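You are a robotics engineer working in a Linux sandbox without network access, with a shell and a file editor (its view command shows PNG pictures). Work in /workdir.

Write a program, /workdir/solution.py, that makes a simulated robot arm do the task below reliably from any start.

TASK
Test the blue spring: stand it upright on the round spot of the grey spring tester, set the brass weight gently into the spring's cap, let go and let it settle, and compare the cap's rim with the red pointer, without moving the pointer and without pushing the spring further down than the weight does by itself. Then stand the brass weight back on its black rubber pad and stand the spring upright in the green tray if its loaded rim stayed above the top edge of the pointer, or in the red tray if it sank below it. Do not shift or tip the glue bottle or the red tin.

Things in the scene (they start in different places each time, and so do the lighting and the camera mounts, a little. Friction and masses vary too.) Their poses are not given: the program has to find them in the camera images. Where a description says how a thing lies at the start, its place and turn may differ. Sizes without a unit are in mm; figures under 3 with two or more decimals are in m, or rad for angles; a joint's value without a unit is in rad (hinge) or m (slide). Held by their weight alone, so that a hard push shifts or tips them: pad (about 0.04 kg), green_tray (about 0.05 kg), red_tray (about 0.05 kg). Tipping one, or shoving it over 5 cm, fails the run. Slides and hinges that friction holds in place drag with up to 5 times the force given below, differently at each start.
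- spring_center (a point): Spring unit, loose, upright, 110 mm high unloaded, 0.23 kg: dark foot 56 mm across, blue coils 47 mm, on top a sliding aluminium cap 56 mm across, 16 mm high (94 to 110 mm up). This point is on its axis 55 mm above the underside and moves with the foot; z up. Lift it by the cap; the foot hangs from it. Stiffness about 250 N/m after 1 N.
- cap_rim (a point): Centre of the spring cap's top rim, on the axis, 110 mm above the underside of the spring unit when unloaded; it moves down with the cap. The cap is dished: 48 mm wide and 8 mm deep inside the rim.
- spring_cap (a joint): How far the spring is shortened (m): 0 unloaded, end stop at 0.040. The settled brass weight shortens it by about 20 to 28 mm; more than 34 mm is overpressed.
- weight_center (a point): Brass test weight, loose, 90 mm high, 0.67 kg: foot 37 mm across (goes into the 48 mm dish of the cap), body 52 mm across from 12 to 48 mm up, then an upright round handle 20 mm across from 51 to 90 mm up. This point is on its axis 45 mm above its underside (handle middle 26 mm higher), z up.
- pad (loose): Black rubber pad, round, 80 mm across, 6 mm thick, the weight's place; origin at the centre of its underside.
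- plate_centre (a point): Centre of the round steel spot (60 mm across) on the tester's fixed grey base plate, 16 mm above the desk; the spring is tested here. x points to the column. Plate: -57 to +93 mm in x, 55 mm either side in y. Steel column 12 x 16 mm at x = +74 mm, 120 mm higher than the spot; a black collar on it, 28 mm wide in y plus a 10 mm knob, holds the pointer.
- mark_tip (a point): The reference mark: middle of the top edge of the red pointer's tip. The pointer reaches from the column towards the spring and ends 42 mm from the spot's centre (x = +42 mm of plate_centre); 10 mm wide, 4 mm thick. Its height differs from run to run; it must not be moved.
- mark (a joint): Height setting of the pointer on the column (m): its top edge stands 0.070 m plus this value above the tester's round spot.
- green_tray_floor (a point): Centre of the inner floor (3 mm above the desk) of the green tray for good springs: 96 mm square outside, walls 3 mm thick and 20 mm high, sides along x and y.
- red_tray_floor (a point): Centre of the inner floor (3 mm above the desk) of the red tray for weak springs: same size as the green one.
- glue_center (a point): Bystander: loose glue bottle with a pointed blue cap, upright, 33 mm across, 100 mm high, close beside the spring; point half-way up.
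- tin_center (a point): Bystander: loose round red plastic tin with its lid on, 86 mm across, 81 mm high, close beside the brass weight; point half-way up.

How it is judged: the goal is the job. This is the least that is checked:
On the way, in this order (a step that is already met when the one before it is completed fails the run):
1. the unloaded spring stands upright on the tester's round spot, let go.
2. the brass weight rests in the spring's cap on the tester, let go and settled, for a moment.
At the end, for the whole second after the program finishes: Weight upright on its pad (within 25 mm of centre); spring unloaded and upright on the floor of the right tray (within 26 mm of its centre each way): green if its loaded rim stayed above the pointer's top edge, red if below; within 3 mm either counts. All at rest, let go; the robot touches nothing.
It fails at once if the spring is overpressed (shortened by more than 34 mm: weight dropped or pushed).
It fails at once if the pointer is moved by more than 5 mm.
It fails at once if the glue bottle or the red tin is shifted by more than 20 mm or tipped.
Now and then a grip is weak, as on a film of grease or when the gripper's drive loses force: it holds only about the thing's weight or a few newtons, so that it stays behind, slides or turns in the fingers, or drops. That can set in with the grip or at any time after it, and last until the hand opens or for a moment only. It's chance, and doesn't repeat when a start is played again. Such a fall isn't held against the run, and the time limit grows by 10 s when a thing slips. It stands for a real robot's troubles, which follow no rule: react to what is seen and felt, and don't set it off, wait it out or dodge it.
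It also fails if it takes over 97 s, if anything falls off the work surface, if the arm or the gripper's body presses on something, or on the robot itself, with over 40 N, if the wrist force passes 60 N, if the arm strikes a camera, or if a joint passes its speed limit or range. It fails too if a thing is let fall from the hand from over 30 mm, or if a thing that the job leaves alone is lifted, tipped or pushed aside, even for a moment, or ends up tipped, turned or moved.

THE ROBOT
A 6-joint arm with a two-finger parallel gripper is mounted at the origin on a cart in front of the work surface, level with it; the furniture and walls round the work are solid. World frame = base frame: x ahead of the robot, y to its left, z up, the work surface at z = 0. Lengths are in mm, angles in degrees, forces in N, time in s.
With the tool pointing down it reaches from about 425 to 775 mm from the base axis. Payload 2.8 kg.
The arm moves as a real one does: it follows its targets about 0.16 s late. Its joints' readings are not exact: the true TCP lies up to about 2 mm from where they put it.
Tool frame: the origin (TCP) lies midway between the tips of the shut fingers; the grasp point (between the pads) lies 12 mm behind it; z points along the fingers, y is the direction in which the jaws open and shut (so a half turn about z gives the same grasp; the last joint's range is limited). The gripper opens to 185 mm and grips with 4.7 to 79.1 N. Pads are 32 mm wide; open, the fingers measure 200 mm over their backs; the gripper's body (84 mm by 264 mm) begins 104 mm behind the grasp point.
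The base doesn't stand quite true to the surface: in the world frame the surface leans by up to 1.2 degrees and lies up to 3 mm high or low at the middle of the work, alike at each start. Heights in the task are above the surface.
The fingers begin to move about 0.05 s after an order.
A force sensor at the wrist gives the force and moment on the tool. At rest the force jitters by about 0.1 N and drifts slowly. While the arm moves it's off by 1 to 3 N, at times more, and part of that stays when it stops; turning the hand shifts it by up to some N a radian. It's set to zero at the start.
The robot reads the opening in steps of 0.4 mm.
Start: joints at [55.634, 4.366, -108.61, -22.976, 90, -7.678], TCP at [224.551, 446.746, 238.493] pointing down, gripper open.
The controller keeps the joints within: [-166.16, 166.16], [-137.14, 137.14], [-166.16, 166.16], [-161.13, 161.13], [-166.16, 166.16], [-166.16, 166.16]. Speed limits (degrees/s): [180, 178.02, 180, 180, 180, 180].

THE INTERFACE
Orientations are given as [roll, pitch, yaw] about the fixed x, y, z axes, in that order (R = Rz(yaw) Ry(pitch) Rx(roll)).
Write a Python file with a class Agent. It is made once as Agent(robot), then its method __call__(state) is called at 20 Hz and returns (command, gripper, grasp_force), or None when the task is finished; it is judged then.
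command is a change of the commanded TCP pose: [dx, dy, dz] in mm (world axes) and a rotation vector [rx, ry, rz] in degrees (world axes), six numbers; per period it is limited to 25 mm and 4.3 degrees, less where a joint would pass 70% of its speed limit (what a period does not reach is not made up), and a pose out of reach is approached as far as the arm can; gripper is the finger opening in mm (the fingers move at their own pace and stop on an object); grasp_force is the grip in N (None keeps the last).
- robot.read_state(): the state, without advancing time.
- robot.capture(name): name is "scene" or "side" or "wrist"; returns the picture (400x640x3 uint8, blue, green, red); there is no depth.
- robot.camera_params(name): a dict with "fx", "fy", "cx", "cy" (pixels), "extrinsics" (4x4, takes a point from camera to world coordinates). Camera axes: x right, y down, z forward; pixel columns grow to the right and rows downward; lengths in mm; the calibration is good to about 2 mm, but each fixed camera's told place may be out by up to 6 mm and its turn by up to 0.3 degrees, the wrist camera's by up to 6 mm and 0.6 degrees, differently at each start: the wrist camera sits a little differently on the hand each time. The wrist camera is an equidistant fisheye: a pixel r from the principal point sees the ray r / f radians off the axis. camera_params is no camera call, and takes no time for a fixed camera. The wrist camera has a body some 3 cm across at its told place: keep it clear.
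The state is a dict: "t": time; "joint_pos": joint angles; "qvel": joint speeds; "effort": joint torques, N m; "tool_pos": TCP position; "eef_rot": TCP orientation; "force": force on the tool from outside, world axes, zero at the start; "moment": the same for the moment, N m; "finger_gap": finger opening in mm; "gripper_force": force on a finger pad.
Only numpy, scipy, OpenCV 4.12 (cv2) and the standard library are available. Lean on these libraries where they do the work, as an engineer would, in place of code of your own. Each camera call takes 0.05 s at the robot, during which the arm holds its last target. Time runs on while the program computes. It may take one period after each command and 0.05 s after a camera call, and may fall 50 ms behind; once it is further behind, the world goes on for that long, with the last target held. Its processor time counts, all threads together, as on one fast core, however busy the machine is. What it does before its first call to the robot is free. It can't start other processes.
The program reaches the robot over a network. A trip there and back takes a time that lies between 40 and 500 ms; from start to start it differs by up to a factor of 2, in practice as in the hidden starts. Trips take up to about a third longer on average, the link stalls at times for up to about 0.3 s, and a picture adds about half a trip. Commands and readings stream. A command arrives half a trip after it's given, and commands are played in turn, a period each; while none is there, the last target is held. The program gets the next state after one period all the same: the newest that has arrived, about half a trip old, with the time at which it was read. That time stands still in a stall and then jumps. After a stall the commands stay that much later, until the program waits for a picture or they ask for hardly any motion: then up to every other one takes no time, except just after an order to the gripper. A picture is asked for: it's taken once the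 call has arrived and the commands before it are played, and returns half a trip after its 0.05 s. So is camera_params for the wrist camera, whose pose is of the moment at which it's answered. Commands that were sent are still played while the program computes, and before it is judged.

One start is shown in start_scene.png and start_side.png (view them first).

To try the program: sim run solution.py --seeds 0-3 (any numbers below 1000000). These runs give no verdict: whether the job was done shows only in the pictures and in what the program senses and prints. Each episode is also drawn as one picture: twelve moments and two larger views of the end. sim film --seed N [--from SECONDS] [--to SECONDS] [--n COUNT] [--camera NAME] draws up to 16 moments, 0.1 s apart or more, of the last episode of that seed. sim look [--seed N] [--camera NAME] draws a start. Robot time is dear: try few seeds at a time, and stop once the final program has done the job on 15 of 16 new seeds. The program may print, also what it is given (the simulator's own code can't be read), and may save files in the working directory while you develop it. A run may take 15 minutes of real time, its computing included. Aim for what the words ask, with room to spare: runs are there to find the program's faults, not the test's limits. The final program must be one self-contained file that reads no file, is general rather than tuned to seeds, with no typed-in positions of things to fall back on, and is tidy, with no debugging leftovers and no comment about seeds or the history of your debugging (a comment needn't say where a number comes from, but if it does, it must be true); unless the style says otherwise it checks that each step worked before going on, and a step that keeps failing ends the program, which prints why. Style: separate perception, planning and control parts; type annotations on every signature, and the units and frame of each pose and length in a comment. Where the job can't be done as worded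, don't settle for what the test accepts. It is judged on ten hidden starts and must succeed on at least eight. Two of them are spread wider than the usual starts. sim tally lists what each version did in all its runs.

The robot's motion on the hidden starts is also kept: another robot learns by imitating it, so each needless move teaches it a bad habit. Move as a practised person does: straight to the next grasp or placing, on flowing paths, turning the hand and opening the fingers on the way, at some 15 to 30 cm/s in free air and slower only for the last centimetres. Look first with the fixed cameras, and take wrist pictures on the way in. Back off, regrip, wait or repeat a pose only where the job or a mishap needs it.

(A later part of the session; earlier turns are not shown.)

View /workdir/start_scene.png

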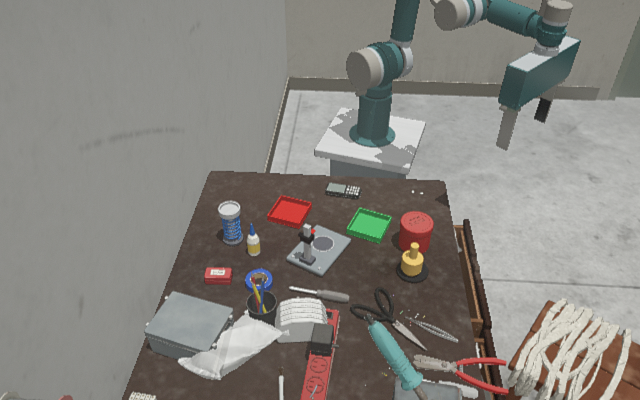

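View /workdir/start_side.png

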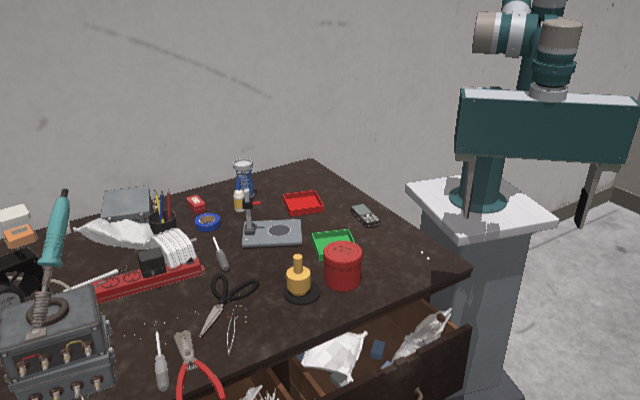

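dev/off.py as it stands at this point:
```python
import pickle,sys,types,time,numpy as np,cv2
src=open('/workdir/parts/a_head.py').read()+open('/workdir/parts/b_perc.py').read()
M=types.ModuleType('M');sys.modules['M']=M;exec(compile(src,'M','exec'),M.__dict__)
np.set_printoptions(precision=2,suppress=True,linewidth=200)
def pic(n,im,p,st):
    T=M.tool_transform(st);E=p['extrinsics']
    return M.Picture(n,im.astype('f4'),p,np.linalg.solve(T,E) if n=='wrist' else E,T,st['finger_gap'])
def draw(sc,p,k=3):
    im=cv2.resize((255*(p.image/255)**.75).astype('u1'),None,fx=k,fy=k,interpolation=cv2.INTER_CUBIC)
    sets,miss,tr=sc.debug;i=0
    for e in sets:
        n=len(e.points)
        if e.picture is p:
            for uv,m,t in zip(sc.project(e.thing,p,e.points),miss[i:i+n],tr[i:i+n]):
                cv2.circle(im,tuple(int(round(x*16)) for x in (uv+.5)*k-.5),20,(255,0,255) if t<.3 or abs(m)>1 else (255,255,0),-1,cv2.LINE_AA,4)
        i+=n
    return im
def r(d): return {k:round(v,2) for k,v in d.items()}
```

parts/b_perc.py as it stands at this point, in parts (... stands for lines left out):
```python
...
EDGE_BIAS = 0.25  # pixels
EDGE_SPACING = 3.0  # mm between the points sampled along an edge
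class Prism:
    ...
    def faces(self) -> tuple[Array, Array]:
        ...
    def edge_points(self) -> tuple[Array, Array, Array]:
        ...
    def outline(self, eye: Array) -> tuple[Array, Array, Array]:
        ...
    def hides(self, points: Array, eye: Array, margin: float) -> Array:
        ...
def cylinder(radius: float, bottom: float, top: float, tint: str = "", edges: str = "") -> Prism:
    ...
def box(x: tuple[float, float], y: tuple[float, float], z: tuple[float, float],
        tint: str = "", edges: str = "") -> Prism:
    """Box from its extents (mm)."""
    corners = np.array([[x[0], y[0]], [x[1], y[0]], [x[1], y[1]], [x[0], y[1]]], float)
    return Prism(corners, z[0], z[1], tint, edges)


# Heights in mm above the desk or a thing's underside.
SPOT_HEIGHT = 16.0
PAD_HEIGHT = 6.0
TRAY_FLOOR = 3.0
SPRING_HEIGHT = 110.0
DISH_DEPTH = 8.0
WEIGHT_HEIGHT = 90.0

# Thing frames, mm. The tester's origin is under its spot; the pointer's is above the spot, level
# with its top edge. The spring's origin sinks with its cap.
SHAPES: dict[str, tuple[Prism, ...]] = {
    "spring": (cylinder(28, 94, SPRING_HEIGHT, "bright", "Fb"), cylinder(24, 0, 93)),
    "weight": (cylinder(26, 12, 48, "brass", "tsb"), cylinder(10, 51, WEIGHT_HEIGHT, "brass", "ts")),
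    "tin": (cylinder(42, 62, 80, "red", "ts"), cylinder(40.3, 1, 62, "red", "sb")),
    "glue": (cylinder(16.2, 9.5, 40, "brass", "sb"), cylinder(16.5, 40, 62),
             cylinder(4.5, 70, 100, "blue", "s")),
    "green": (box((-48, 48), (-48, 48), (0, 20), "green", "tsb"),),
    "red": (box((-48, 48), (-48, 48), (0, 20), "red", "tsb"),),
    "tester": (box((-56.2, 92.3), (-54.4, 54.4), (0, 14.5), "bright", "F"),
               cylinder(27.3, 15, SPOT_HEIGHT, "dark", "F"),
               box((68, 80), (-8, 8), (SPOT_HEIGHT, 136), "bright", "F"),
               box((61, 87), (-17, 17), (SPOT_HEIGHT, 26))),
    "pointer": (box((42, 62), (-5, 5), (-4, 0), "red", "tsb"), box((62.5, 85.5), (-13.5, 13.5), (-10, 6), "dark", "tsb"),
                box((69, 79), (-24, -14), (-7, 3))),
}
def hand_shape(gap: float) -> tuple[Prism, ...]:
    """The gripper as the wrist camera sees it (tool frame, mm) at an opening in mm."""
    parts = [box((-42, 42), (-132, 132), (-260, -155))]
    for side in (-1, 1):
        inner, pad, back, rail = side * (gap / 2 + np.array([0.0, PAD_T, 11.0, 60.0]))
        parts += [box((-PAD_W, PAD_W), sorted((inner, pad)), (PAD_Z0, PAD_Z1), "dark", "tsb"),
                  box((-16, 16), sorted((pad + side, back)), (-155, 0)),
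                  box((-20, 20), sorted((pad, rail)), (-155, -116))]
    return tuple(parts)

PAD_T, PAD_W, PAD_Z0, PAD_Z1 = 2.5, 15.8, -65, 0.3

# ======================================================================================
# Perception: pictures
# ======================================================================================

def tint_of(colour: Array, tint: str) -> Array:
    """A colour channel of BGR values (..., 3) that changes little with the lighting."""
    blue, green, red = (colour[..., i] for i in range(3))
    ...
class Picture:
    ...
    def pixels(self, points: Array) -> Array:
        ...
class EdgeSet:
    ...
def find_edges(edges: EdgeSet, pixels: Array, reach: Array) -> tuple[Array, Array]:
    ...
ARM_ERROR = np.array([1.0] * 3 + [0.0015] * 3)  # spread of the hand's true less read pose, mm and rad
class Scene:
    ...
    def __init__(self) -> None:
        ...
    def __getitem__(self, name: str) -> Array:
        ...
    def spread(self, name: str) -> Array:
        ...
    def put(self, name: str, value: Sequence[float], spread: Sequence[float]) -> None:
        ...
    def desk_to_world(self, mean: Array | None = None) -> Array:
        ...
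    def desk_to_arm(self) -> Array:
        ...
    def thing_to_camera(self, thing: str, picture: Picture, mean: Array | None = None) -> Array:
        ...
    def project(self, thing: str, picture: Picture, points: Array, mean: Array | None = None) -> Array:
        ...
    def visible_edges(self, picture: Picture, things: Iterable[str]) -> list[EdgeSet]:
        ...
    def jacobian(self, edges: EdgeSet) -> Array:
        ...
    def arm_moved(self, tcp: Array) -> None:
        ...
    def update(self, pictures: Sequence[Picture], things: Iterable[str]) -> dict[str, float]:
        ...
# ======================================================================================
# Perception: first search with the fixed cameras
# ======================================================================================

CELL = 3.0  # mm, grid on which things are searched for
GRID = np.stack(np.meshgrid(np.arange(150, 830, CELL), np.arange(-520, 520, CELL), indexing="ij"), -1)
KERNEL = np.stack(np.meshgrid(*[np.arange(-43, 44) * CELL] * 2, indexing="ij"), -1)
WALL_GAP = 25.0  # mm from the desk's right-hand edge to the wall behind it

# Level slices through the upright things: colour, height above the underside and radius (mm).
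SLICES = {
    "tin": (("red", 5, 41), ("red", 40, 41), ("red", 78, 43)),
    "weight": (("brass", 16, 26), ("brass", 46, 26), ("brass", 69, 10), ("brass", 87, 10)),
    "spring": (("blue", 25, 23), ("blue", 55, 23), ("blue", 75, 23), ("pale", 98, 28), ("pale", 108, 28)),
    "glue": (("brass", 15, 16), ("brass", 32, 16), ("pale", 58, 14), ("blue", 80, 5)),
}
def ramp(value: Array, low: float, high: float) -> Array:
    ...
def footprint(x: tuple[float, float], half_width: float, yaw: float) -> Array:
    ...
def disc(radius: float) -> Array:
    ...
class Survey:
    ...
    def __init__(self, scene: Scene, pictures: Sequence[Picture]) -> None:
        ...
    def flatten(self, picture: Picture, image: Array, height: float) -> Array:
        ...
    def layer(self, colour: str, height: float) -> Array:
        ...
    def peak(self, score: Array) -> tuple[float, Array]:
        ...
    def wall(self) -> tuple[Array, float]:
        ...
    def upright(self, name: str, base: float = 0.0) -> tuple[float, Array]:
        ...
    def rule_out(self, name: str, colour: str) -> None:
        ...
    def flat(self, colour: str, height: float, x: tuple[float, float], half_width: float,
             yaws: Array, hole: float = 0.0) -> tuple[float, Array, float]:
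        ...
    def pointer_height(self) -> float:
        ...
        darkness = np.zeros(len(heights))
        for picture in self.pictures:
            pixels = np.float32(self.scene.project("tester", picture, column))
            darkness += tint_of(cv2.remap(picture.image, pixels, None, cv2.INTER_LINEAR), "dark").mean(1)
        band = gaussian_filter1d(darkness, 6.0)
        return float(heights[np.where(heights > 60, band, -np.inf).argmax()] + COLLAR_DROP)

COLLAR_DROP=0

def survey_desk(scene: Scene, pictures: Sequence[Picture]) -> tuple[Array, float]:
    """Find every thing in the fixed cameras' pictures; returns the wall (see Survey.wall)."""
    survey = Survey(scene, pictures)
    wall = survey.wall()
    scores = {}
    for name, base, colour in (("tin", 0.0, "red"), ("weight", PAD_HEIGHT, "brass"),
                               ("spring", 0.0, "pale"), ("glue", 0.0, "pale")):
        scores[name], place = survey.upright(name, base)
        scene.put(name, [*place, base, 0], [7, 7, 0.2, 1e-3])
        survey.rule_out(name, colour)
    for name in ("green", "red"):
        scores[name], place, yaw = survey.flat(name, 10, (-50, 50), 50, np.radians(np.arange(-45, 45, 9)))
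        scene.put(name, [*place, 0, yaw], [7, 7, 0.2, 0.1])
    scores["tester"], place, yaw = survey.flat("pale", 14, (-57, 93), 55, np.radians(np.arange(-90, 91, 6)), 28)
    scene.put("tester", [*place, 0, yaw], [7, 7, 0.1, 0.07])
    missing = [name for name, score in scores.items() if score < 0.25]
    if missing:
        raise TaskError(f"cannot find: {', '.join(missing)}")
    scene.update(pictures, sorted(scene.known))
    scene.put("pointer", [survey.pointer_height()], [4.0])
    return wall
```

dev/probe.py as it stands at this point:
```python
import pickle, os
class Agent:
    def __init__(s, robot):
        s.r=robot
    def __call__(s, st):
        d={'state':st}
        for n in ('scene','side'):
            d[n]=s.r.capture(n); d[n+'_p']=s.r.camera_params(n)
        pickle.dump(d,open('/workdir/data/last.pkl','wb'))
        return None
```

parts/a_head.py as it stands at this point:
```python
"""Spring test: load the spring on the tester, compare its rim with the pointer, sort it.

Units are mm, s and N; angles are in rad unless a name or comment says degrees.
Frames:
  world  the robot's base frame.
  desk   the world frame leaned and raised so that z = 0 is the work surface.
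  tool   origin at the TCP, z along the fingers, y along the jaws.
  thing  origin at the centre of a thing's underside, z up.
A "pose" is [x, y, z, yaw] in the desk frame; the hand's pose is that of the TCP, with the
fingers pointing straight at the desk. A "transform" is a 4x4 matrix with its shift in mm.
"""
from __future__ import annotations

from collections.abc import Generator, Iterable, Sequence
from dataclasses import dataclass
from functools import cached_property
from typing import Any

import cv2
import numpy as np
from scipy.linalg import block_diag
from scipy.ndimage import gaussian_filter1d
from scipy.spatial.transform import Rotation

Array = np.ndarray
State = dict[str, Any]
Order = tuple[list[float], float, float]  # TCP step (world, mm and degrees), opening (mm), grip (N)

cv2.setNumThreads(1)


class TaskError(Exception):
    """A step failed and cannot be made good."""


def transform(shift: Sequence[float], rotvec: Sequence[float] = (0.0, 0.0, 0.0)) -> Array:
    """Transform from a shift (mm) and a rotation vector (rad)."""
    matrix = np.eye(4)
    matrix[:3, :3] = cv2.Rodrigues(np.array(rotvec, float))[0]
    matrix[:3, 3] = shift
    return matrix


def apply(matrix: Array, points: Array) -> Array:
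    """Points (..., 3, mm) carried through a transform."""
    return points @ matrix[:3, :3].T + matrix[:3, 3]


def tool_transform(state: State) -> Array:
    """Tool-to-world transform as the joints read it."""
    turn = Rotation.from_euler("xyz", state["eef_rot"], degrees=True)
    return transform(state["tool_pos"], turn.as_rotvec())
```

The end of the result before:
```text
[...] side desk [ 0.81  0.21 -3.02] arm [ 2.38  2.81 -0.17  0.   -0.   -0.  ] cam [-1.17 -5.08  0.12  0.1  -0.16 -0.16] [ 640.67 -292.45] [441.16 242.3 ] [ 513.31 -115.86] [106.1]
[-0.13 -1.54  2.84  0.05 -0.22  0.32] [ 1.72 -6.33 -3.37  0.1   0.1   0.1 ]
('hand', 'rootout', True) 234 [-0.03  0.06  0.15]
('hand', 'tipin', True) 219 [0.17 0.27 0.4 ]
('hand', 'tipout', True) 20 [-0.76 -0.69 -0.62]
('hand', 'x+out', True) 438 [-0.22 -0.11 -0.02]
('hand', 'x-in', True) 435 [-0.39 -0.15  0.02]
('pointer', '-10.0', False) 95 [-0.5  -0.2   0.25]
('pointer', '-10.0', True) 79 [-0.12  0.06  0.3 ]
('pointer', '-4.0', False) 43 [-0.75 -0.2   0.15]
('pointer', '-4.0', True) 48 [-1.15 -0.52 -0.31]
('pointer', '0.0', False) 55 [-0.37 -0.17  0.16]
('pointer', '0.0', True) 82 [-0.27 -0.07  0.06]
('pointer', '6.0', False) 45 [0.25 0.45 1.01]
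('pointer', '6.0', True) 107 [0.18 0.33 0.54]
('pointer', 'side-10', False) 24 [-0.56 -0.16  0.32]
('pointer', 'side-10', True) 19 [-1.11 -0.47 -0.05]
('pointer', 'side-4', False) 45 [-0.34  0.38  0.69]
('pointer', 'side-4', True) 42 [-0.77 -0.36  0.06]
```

```bash
cd /workdir; python3 - <<'E'
p='parts/b_perc.py';s=open(p).read()
def rep(a,b):
    global s
    assert a in s,a
    s=s.replace(a,b)
rep("\nCOLLAR_DROP=0\n\n","\n")
rep("WALL_GAP = 25.0","COLLAR_DROP = 9.5  # mm; seen from above, the collar hides the column's axis this far below the pointer\nWALL_GAP = 25.0")
rep("(-10, 6), \"dark\"","(-10, 6.6), \"dark\"")
rep("\nPAD_T, PAD_W, PAD_Z0, PAD_Z1 = 2.5, 15.8, -65, 0.3\n","\n")
rep("PAD_T","2.4");rep("box((-PAD_W, PAD_W)","box((-15.8, 15.8)");rep("(PAD_Z0, PAD_Z1)","(-65, 0.4)")
rep('''    scene.put("pointer", [survey.pointer_height()], [4.0])
    return wall''','''    scene.put("pointer", [survey.pointer_height()], [2.0])
    return survey.wall()''')
rep("    wall = survey.wall()\n","    survey.wall()\n")
open(p,'w').write(s)
E
cat > parts/c_plan.py <<'E'
# ======================================================================================
# Planning
# ======================================================================================

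PERIOD = 0.05  # s
FREE_SPEED = 270.0  # mm/s with an empty hand
CARRY_SPEED = 220.0  # mm/s with a load
LEAD_SPEED = 120.0  # mm/s straight up or down, next to a thing
TURN_SPEED = np.radians(65)  # rad/s
INNER_REACH = 425.0  # mm from the base axis
OUTER_REACH = 770.0


@dataclass(frozen=True)
class Grip:
    """How a thing is held."""

    width: float  # mm across, where it is gripped
    opening: float  # mm, to take it and to let it go
    force: float  # N
    tcp_height: float  # mm from its underside up to the TCP
    height: float  # mm, of the whole thing
    radius: float  # mm, of the whole thing
    load: float  # N, its nominal weight


GRIPS = {
    "spring": Grip(56, 80, 20, 90, SPRING_HEIGHT, 28, 2.26),
    "weight": Grip(20, 48, 25, 58, WEIGHT_HEIGHT, 26, 6.57),
}


def obstacles(scene: Scene, without: Sequence[str] = ()) -> Array:
    """Upright cylinders round the things: rows of x, y, radius, top (desk frame, mm)."""
    covers = {  # thing frame: x, y, radius, top
        "spring": [(0, 0, 28, SPRING_HEIGHT)],
        "weight": [(0, 0, 26, 51), (0, 0, 10, WEIGHT_HEIGHT)],
        "tin": [(0, 0, 43, 81)],
        "glue": [(0, 0, 17, 72), (0, 0, 7, 100)],
        "green": [(0, 0, 66, 20)],
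        "red": [(0, 0, 66, 20)],
        "tester": [(18, 0, 90, SPOT_HEIGHT), (74, 0, 11, 136), (74, -4, 22, scene["pointer"][0] + 7),
                   (52, 0, 11, scene["pointer"][0])],
    }
    rows = []
    for name, cylinders in covers.items():
        if name not in without:
            pose = scene[name]
            for x, y, radius, top in cylinders:
                centre = apply(transform(pose[:3], (0, 0, pose[3])), np.array([x, y, top], float))
                rows.append([centre[0], centre[1], radius, centre[2]])
    return np.array(rows)


def finger_clearance(poses: Array, gap: float, cylinders: Array) -> Array:
    """Level distance (mm) from the fingers, open by `gap` mm, to each cylinder, for each pose."""
    offset = cylinders[:, :2] - poses[:, None, :2]
    cos, sin = np.cos(poses[:, 3:]), np.sin(poses[:, 3:])
    across = np.abs(offset[..., 0] * cos + offset[..., 1] * sin) - 16
    along = np.abs(np.abs(offset[..., 1] * cos - offset[..., 0] * sin) - gap / 2 - 5) - 5
    return np.hypot(across.clip(0), along.clip(0)) - cylinders[:, 2]


class Planner:
    """Chooses the hand's yaw and its paths; poses are in the desk frame (mm, rad)."""

    def __init__(self, scene: Scene, wall: tuple[Array, float]) -> None:
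        self.scene = scene
        self.wall_normal, self.wall_offset = wall
        # With this yaw the jaws run along the wall and the wrist camera is on the far side.
        self.wall_yaw = float(np.arctan2(-self.wall_normal[1], -self.wall_normal[0]))

    def wall_turn(self, places: Array) -> Array:
        """How far (rad) the hand may turn from `wall_yaw` at places (..., 2; mm) and clear the wall."""
        room = self.wall_offset - places @ self.wall_normal - 22.0
        share = room / np.hypot(132, 42)
        return np.where(share < 1, (np.arcsin(share.clip(0, 1)) - np.arctan2(42, 132)).clip(0), np.pi)

    def choose_yaw(self, tcp: Array, gap: float, thing: str, near: Sequence[float]) -> float:
        """The yaw at a TCP place (mm) that turns least from the yaws `near` and clears all round."""
        limit = float(self.wall_turn(tcp[:2]))
        bearing = np.arctan2(tcp[1], tcp[0])
        yaws = np.linspace(max(self.wall_yaw - limit, bearing - 2.0),
                           min(self.wall_yaw + limit, bearing + 2.6), 140)
        cylinders = obstacles(self.scene, ("spring", "weight") if thing == "weight" else (thing,))
        cylinders = cylinders[cylinders[:, 3] > tcp[2] - 12]
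        poses = np.c_[np.tile(tcp, (len(yaws), 1)), yaws]
        clearance = finger_clearance(poses, gap, cylinders).min(1, initial=100.0)
        cost = sum(np.abs(yaws - yaw) / (rank + 1) for rank, yaw in enumerate(near))
        cost += 0.12 * (18 - clearance).clip(0) + (7 - clearance).clip(0)
        return float(yaws[cost.argmin()])

    def route(self, start: Array, goal: Array, rise: float, gap: float, load: str | None) -> Array:
        """Poses, one per period, that rise by `rise` mm and then go round or over all in the way."""
        cylinders = obstacles(self.scene, (load,) if load else ())
        share = np.linspace(0, 1, 61)
        chord = goal[:2] - start[:2]
        sideways = np.array([-chord[1], chord[0]]) / (np.linalg.norm(chord) + 1e-9)
        inner = min(INNER_REACH, np.linalg.norm(start[:2]), np.linalg.norm(goal[:2]))
        best_cost, best = np.inf, None
        for bulge in (0, 25, -25, 50, -50, 80, -80, 110, -110):
            poses = start + share[:, None] * (goal - start)
            poses[:, :2] += bulge * 4 * (share * (1 - share))[:, None] * sideways
            turn = self.wall_turn(poses[1:-1, :2]) + 0.03
            poses[1:-1, 3] = poses[1:-1, 3].clip(self.wall_yaw - turn, self.wall_yaw + turn)
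            floor = np.where(finger_clearance(poses, gap, cylinders) < 14, cylinders[:, 3] + 22, 0).max(1)
            if load:
                grip = GRIPS[load]
                apart = np.linalg.norm(cylinders[:, :2] - poses[:, None, :2], axis=2) - cylinders[:, 2]
                margin = np.minimum(22, np.maximum(apart[[0, -1]].min(0) - grip.radius - 5, 5))
                below = np.where(apart < grip.radius + margin, cylinders[:, 3], 0).max(1)
                floor = np.maximum(floor, below + grip.tcp_height + 28)
            floor[0], floor[-1] = max(floor[0], start[2] + rise), max(floor[-1], goal[2])
            poses[:, 2] = upper_hull(share, floor)
            poses = np.r_[[start], poses, [goal]]
            steps = np.diff(poses[:, :3], axis=0)
            radius = np.linalg.norm(poses[:, :2], axis=1)
            past_wall = (poses[:, :2] @ self.wall_normal).max() - max(
                self.wall_offset - 100, start[:2] @ self.wall_normal, goal[:2] @ self.wall_normal)
            cost = np.linalg.norm(steps, axis=1).sum() + (0.8 if load else 0.2) * np.abs(steps[:, 2]).sum()
            cost += 20 * (max(inner - radius.min(), 0) + max(radius.max() - OUTER_REACH, 0) + max(past_wall, 0))
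            if cost < best_cost:
                best_cost, best = cost, poses
        speeds = np.full(len(best) - 1, CARRY_SPEED if load else FREE_SPEED)
        speeds[[0, -1]] = LEAD_SPEED
        return timed(best, speeds, 0.25)


def upper_hull(x: Array, y: Array) -> Array:
    """The lowest concave curve on or above the points, at the same ascending x."""
    points = np.c_[np.r_[x, x[0], x[-1]], np.r_[y, [y.min() - 1] * 2]]
    keep = np.sort([i for i in ConvexHull(points).vertices if i < len(x)])
    return np.interp(x, x[keep], y[keep])


def timed(poses: Array, speeds: Array | float, blend: float) -> Array:
    """Poses, one per period, along a polyline at `speeds` (mm/s), corners blended over `blend` s."""
    steps = np.diff(poses, axis=0)
    durations = np.maximum(np.linalg.norm(steps[:, :3], axis=1) / speeds, np.abs(steps[:, 3]) / TURN_SPEED)
    times = np.r_[0, np.cumsum(durations + 1e-6)]
    width = round(blend / PERIOD)
    ticks = np.arange(-2 * width, np.ceil(times[-1] / PERIOD) + 2 * width + 1) * PERIOD
    window = np.bartlett(2 * width + 1)
    return np.stack([np.convolve(np.interp(ticks, times, column), window / window.sum(), "valid")
                     for column in poses.T], 1)[2:-1]


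E
cat > parts/d_ctrl.py <<'E'
# ======================================================================================
# Control
# ======================================================================================

Script = Generator[Order, None, Any]
SPRING_RATE = 0.25  # N/mm
FINGERS_DOWN = Rotation.from_euler("x", np.pi)


class Slipped(Exception):
    """The thing is no longer in the fingers."""


class Hand:
    """Streams TCP poses (desk frame, mm, rad) and gripper orders, and watches the grip."""

    def __init__(self, robot: Any, scene: Scene, state: State) -> None:
        self.robot, self.scene = robot, scene
        self.states: deque[State] = deque([state], maxlen=8)
        self.sent = tool_transform(state)  # commanded tool-to-world transform
        self.opening = float(state["finger_gap"])  # mm, commanded
        self.grip_force = 20.0  # N
        self.held: Grip | None = None
        self.mount: Array | None = None  # told wrist-camera-to-tool transform

    def sense(self, state: State) -> None:
        """Take in a state, unless it is a repeat."""
        if state["t"] > self.state["t"]:
            self.states.append(state)

    @property
    def state(self) -> State:
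        """The newest state."""
        return self.states[-1]

    def lift_force(self, count: int) -> float:
        """Upward force on the tool (N), averaged over the last states."""
        return float(np.mean([state["force"][2] for state in list(self.states)[-count:]]))

    def pose_of(self, tool: Array) -> Array:
        """Pose in the desk frame of a tool-to-world transform."""
        local = np.linalg.solve(self.scene.desk_to_arm(), tool)
        return np.r_[local[:3, 3], (np.arctan2(local[1, 0], local[0, 0]) + 2.4) % (2 * np.pi) - 2.4]

    @property
    def target(self) -> Array:
        """The commanded pose."""
        return self.pose_of(self.sent)

    @property
    def pose(self) -> Array:
        """The pose as read."""
        return self.pose_of(tool_transform(self.state))

    def step(self, pose: Array | None = None) -> Script:
        """One period: command a pose, or hold the last one."""
        command = np.zeros(6)
        if pose is not None:
            facing = Rotation.from_euler("z", pose[3]) * FINGERS_DOWN
            wanted = self.scene.desk_to_arm() @ transform(pose[:3], facing.as_rotvec())
            turn = Rotation.from_matrix(wanted[:3, :3] @ self.sent[:3, :3].T).as_rotvec()
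            turn[:2] = turn[:2].clip(-0.001, 0.001)  # leans in gently when the desk's lean is revised
            command = np.r_[wanted[:3, 3] - self.sent[:3, 3], np.degrees(turn)]
            wanted[:3, :3] = Rotation.from_rotvec(turn).as_matrix() @ self.sent[:3, :3]
            self.sent = wanted
        yield command.tolist(), self.opening, self.grip_force
        if self.held and self.state["finger_gap"] < self.held.width - 6:
            self.held = None
            raise Slipped

    def follow(self, poses: Array, opening: float | None = None) -> Script:
        """Play poses, one per period; an opening (mm) is taken up a third of the way along."""
        for index, pose in enumerate(poses):
            if opening is not None and index >= len(poses) // 3:
                self.opening = opening
            yield from self.step(pose)

    def wait(self, seconds: float) -> Script:
        """Hold still."""
        for _ in range(round(seconds / PERIOD)):
            yield from self.step()

    def settle(self, within: float) -> Script:
        """Hold until the TCP is within so many mm of its target, or has come to rest short of it."""
        began = self.state["t"]
        while np.linalg.norm(self.state["tool_pos"] - self.sent[:3, 3]) > within:
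            if self.state["t"] - began > 1.5:
                self.sent = tool_transform(self.state)
                return
            yield from self.step()

    def capture(self, camera: str) -> Picture:
        """Take a picture, with the hand's pose half-way between the readings before and after."""
        before = self.state
        image = self.robot.capture(camera).astype(np.float32)
        self.sense(self.robot.read_state())
        tool = tool_transform(self.state)
        tool[:3, 3] = (before["tool_pos"] + self.state["tool_pos"]) / 2
        if camera != "wrist":
            lens = self.robot.camera_params(camera)
            return Picture(camera, image, lens, np.array(lens["extrinsics"]), tool, self.state["finger_gap"])
        if self.mount is None:
            self.lens = self.robot.camera_params(camera)
            self.mount = np.linalg.solve(tool, self.lens["extrinsics"])
        return Picture(camera, image, self.lens, self.mount, tool, self.state["finger_gap"])

    def close(self, grip: Grip) -> Script:
        """Shut the fingers on a thing."""
        self.opening, self.grip_force = 0.0, grip.force
        began = self.state["t"]
        while self.state["t"] - began < 2.0:
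            yield from self.step()
            gaps = [state["finger_gap"] for state in list(self.states)[-3:]]
            if gaps[-1] < grip.width + 3 and np.ptp(gaps) < 0.5:
                break
        if abs(self.state["finger_gap"] - grip.width) > 4:
            raise Slipped
        self.held = grip

    def open(self, opening: float) -> Script:
        """Let go, and wait until the fingers are open by so many mm."""
        self.held, self.opening = None, opening
        began = self.state["t"]
        while self.state["finger_gap"] < opening - 1.5:
            if self.state["t"] - began > 2.5:
                raise TaskError("the fingers do not open")
            yield from self.step()

    def descent(self, goal: Array, speed: float, remaining: float) -> Script:
        """One period of a braking descent over `goal` with `remaining` mm to go; returns mm/s."""
        speed = min(speed + 20.0, 70.0, 3.0 + 3.2 * max(remaining, 0.0))
        pose = self.target
        pose += (0.3, 0.3, 0, 0.3) * (goal - pose)
        pose[2] -= speed * PERIOD
        yield from self.step(pose)
        return speed

    def set_down(self, goal: Array) -> Script:
        """Lower the held thing until a firm support, expected at the pose `goal`, takes its weight."""
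        hanging, load, speed = self.lift_force(3), self.held.load, 0.0
        began = self.state["t"]
        while True:
            relief = self.lift_force(2) - hanging
            if relief > (0.6 * load if self.pose[2] < goal[2] + 3 else load + 2.5):
                break
            if self.pose[2] < goal[2] - 7 or self.state["t"] - began > 6:
                raise TaskError("felt no support under the thing being set down")
            if self.target[2] < goal[2] + 1 and self.target[2] < self.pose[2] - 1.8:
                yield from self.step()
            else:
                speed = yield from self.descent(goal, speed, self.target[2] - goal[2] - 0.3)
        yield from self.step(np.r_[self.target[:2], self.pose[2], self.target[3]])

    def load_spring(self, touch: Array, empty: float) -> Script:
        """Lower the weight from the pose `touch` on until the spring carries nearly all of it.

        `empty` is the upward force (N) that was read with nothing in the hand.
        """
        speed, began = 0.0, self.state["t"]
        while self.state["t"] - began < 6:
            recent = list(self.states)[-5:]
            balance = np.mean([self.pose_of(tool_transform(state))[2]
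                               - (empty - state["force"][2]) / SPRING_RATE for state in recent])
            if self.pose[2] > touch[2] - 5:
                balance = min(balance, touch[2] - 18)
            remaining = self.target[2] - max(balance + 1.2, touch[2] - 27.5)
            if remaining > 0.3:
                speed = yield from self.descent(touch, speed, remaining)
            elif self.pose[2] - self.target[2] < 0.8:
                return
            else:
                speed = 0.0
                yield from self.step()


# ======================================================================================
# The task
# ======================================================================================

MAX_MISHAPS = 5
MATCH = 0.45  # share of a thing's visible edge that must be found for it to count as seen


@dataclass(frozen=True)
class Site:
    """Where a thing is to stand."""

    name: str
    place: Array  # centre of the thing's underside, desk frame, mm
    tolerance: float  # mm, level
    hover: float  # mm above the place from which the thing is lowered


class Agent:
    """Runs the spring test."""

    def __init__(self, robot: Any) -> None:
        self.robot = robot
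        self.scene = Scene()
        self.hand: Hand | None = None
        self.script = self.run()
        self.pad = np.zeros(3)  # where the weight first stood, desk frame, mm
        self.tray: str | None = None  # the test's result
        self.between_fingers: str | None = None
        self.empty_force = 0.0  # N, upward, read just before the last grasp

    def __call__(self, state: State) -> Order | None:
        if self.hand is None:
            self.hand = Hand(self.robot, self.scene, state)
        self.hand.sense(state)
        try:
            return next(self.script, None)
        except TaskError as error:
            print(f"Stopped: {error}")
            return None

    def site(self, name: str) -> Site:
        """A site by name, from the present estimate."""
        if name == "spot":
            return Site(name, np.r_[self.scene["tester"][:2], SPOT_HEIGHT], 7, 28)
        if name == "cap":
            return Site(name, np.r_[self.scene["spring"][:2], SPOT_HEIGHT + SPRING_HEIGHT - DISH_DEPTH], 7, 38)
        if name == "pad":
            return Site(name, self.pad, 14, 34)
        return Site(name, np.r_[self.scene[name][:2], TRAY_FLOOR], 18, 45)

    def stands(self, thing: str, site_name: str) -> bool:
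        """Whether the estimate has a thing standing at a site."""
        site = self.site(site_name)
        offset = self.scene[thing][:3] - site.place
        return bool(np.linalg.norm(offset[:2]) < site.tolerance and -40 < offset[2] < 5)

    def next_move(self) -> tuple[str, str] | None:
        """The next thing to move and its site; None when it is time to read the test or to finish."""
        moves = (("weight", "pad"), ("spring", self.tray)) if self.tray else (("spring", "spot"), ("weight", "cap"))
        return next((move for move in moves if not self.stands(*move)), None)

    def run(self) -> Script:
        """The whole job."""
        pictures = [self.hand.capture(camera) for camera in ("scene", "side", "wrist")]
        self.planner = Planner(self.scene, survey_desk(self.scene, pictures[:2]))
        self.scene.update(pictures[:2], ["pointer"])
        self.scene.update(pictures[2:], [*SHAPES, "hand"])
        self.hand.sent = tool_transform(self.hand.state)
        self.pad = np.r_[self.scene["weight"][:2], PAD_HEIGHT]
        mishaps = 0
        while True:
            move = self.next_move()
            if move is None and self.tray:
                break
            try:
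                if move is None:
                    yield from self.read_test()
                else:
                    yield from self.pick(*move)
                    yield from self.place(*move)
            except Slipped:
                mishaps += 1
                print(f"{self.hand.state['t']:.1f} s: lost the {move[0]} on its way to the {move[1]}")
                if mishaps > MAX_MISHAPS:
                    raise TaskError(f"the {move[0]} keeps getting lost") from None
                yield from self.recover(move[0])
        yield from self.hand.follow(timed(np.array([self.hand.target, self.hand.target + (0, 0, 60, 0)]), LEAD_SPEED, 0.2))
        yield from self.hand.settle(3.0)
        print(f"Done: the spring stands in the {self.tray} tray")

    def look(self, *cameras: str) -> dict[str, float]:
        """Refine the estimate with new pictures; returns how well each thing matched."""
        return self.scene.update([self.hand.capture(camera) for camera in cameras], [*SHAPES, "hand"])

    def clearing_rise(self) -> float:
        """How far (mm) the open hand must rise to clear what stands between its fingers."""
        if self.between_fingers is None:
            return 0.0
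        top = self.scene[self.between_fingers][2] + GRIPS[self.between_fingers].height
        return max(top + 15 - self.hand.target[2], 0.0)

    def grasp_point(self, thing: str) -> Array:
        """TCP place (desk frame, mm) for gripping a thing."""
        return self.scene[thing][:3] + (0, 0, GRIPS[thing].tcp_height)

    def pick(self, thing: str, site_name: str) -> Script:
        """Go to a thing, look at it on the way in, and grip it."""
        hand, grip = self.hand, GRIPS[thing]
        on_pad = thing == "weight" and self.stands("weight", "pad")
        yaw = hand.target[3]
        if self.between_fingers != thing:
            onward = self.planner.choose_yaw(self.site(site_name).place + (0, 0, grip.tcp_height),
                                             grip.opening, thing, [yaw])
            yaw = self.planner.choose_yaw(self.grasp_point(thing), grip.opening, thing, [yaw, onward])
            hover = np.r_[self.scene[thing][:3] + (0, 0, grip.height + 35), yaw]
            gap = grip.opening if self.between_fingers is None else max(hand.opening, grip.opening)
            yield from hand.follow(self.planner.route(hand.target, hover, self.clearing_rise(), gap, None), grip.opening)
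            self.between_fingers = None
            yield from hand.settle(2.0)
            if self.look("wrist")[thing] < MATCH:
                raise Slipped
            if on_pad and self.tray is None:
                self.pad = np.r_[self.scene["weight"][:2], PAD_HEIGHT]
            goal = np.r_[self.grasp_point(thing), yaw]
            above = np.r_[goal[:2], hand.target[2] - 12, yaw]
            yield from hand.follow(timed(np.array([hand.target, above, goal]), 100.0, 0.2))
        else:
            yield from hand.follow(timed(np.array([hand.target, np.r_[self.grasp_point(thing), yaw]]), 40.0, 0.1))
        self.between_fingers = thing
        yield from hand.settle(1.0)
        self.empty_force = hand.lift_force(3)
        yield from hand.close(grip)

    def place(self, thing: str, site_name: str) -> Script:
        """Carry the gripped thing to a site, look on the way in, set it down and let go."""
        hand, grip, site = self.hand, GRIPS[thing], self.site(site_name)
        from_cap = thing == "weight" and self.stands("weight", "cap")
        rise = 30.0
        if from_cap:
            rise += SPOT_HEIGHT + SPRING_HEIGHT - self.scene["weight"][2] - 8
            self.scene.put("spring", [*self.scene["spring"][:2], SPOT_HEIGHT, 0], [2, 2, 0.3, 1e-3])
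        hang = np.array([0.0, 0.0, hand.pose[2] - self.scene[thing][2]])  # thing to TCP, desk axes, mm
        tcp = site.place + hang
        yaw = self.planner.choose_yaw(tcp - (0, 0, 25 * (site_name == "cap")), grip.opening, thing, [hand.target[3]])
        yield from hand.follow(self.planner.route(hand.target, np.r_[tcp + (0, 0, site.hover), yaw], rise, grip.width, thing))
        yield from hand.settle(2.0)
        self.scene.put(thing, [*(hand.pose[:3] - hang), 0], [2, 2, 6, 1e-3])
        seen = self.look("wrist")
        measured = hand.pose[:3] - self.scene[thing][:3]
        self.note(f"hover {site_name} seen={seen[thing]:.2f} hang={hang} measured={measured}")
        if seen[thing] > MATCH and np.linalg.norm(measured - hang) > 3.5:
            hang = measured
        goal = np.r_[self.site(site_name).place + hang, yaw]
        if site_name == "cap":
            yield from hand.load_spring(goal, self.empty_force)
        else:
            yield from hand.set_down(goal)
        self.note(f"down {site_name} dz={hand.pose[2]-goal[2]:.2f} force={hand.lift_force(3)-self.empty_force:.2f}")
        yield from hand.open(grip.opening)
        standing = hand.pose[:3] - hang
        if site_name == "cap":
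            self.scene.put(thing, [*standing, 0], [2, 2, 4, 1e-3])
        else:
            self.scene.put(thing, [*standing[:2], site.place[2], 0], [2, 2, 0.5, 1e-3])
            seen = self.look("wrist")
            self.note(f"released seen={seen[thing]:.2f} off={self.scene[thing][:3]-self.site(site_name).place}")
            if seen[thing] < MATCH or not self.stands(thing, site_name):
                raise Slipped

    def read_test(self) -> Script:
        """Let the weight settle, then compare the cap's rim with the pointer."""
        yield from self.hand.wait(1.0)
        sunk = self.scene["weight"][2] + DISH_DEPTH - SPRING_HEIGHT
        self.scene.put("spring", [*self.scene["spring"][:2], sunk, 0], [1.5, 1.5, 3, 1e-3])
        seen = self.look("side", "wrist")
        rim = self.scene["spring"][2] + SPRING_HEIGHT
        by_weight = self.scene["weight"][2] + DISH_DEPTH
        self.note(f"test {seen} prior={sunk+110:.2f} rim={rim:.2f} by_weight={by_weight:.2f} pointer={self.scene['pointer']} off={self.scene['weight'][:2]-self.scene['spring'][:2]}")
        margin = (rim + by_weight) / 2 - self.scene["pointer"][0]
        self.tray = "green" if margin > 0 else "red"
        print(f"The loaded rim stands {margin:+.1f} mm from the pointer's top edge: {self.tray} tray")

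    def recover(self, thing: str) -> Script:
        yield from self.hand.wait(1.0)
        self.look("scene", "side", "wrist")
        raise TaskError("no recovery yet")

    def note(self, text: str) -> None:
        pass
E
sed -i 's/^from collections.abc/from collections import deque\nfrom collections.abc/; s/^from scipy.spatial.transform/from scipy.spatial import ConvexHull\nfrom scipy.spatial.transform/' parts/a_head.py
cat > dev/tail.py <<'E'

import pickle
np.set_printoptions(precision=2,suppress=True,linewidth=200)
_A=Agent
_cap=Hand.capture
PICS=[]
def cap(self,c):
    p=_cap(self,c);PICS.append(dict(camera=c,image=p.image.astype('u1'),lens=p.lens,mount=p.mount,tool=p.tool,gap=p.gap,t=self.state['t'],mean=self.scene.mean.copy(),cov=self.scene.covariance.copy()));return p
Hand.capture=cap
class Agent(_A):
    def __init__(s,r): super().__init__(r);s.log=[]
    def note(s,t): print(f"{s.hand.state['t']:.2f}",t)
    def __call__(s,st):
        try: c=super().__call__(st)
        except Exception:
            import traceback;traceback.print_exc();print(traceback.format_exc());c=None
        s.log.append((st,s.hand.target,s.hand.pose,c))
        if c is None or len(s.log)%150==0:
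            pickle.dump(dict(log=s.log,pics=PICS),open('/workdir/data/last.pkl','wb'))
        if c is None: print('desk',s.scene['desk']*[57.3,57.3,1],'cam',s.scene['wrist']*[1,1,1,57.3,57.3,57.3])
        return c
E
cat > dev/go.sh <<'E'
cd /workdir; cat parts/*.py dev/tail.py > dev/run.py
for s in "$@"; do sim run dev/run.py --seeds $s | grep -v "^1 run"; mv data/last.pkl data/r$s.pkl; done
E
bash dev/go.sh 15
```

```text
seed 15: ran (38.83 s, 0.93 s of it while the program computed)
  peaks (forces smoothed over 0.04 s; joint_speed as a share of its limit): {'wrist_N': 8.73, 'joint_speed': 0.48}
  printed:
    7.47 hover spot seen=0.75 hang=[ 0.    0.   90.71] measured=[ 1.24  0.22 93.66]
    9.45 down spot dz=-0.02 force=-0.27
    9.94 released seen=0.77 off=[ 0.15  0.42 -0.35]
    16.60 hover cap seen=0.98 hang=[ 0.    0.   59.25] measured=[-0.01  1.22 62.6 ]
    19.15 down cap dz=-22.02 force=-0.54
    20.79 test {'spring': 0.6666666666666666, 'weight': 0.8317757009345794, 'tin': 1.0, 'glue': 0.9310344827586207, 'green': 0.9964788732394366, 'red': 0.9942196531791907, 'tester': 0.9068493150684932, 'pointer': 0.9578947368421052, 'hand': 0.9264705882352942} prior=103.94 rim=101.28 by_weight=100.54 pointer=[105.55] off=[0.43 1.78]
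    The loaded rim stands -4.6 mm from the pointer's top edge: red tray
    24.57 hover pad seen=1.00 hang=[ 0.    0.   58.68] measured=[ 0.47  0.64 61.28]
    27.17 down pad dz=-1.47 force=-1.31
    27.66 released seen=0.84 off=[ 0.32  0.1  -0.21]
    33.86 hover red seen=0.85 hang=[ 0.    0.   90.53] measured=[-0.42  0.43 91.98]
    36.02 down red dz=-0.05 force=-0.65
    36.52 released seen=0.88 off=[ 0.59  0.18 -0.24]
    Done: the spring stands in the red tray
    desk [ 1.03  0.34 -4.53] cam [3.99 0.02 5.96 0.63 0.28 0.08]
seed 15 drawn, picture: /workdir/pics/film_27_15.png
```

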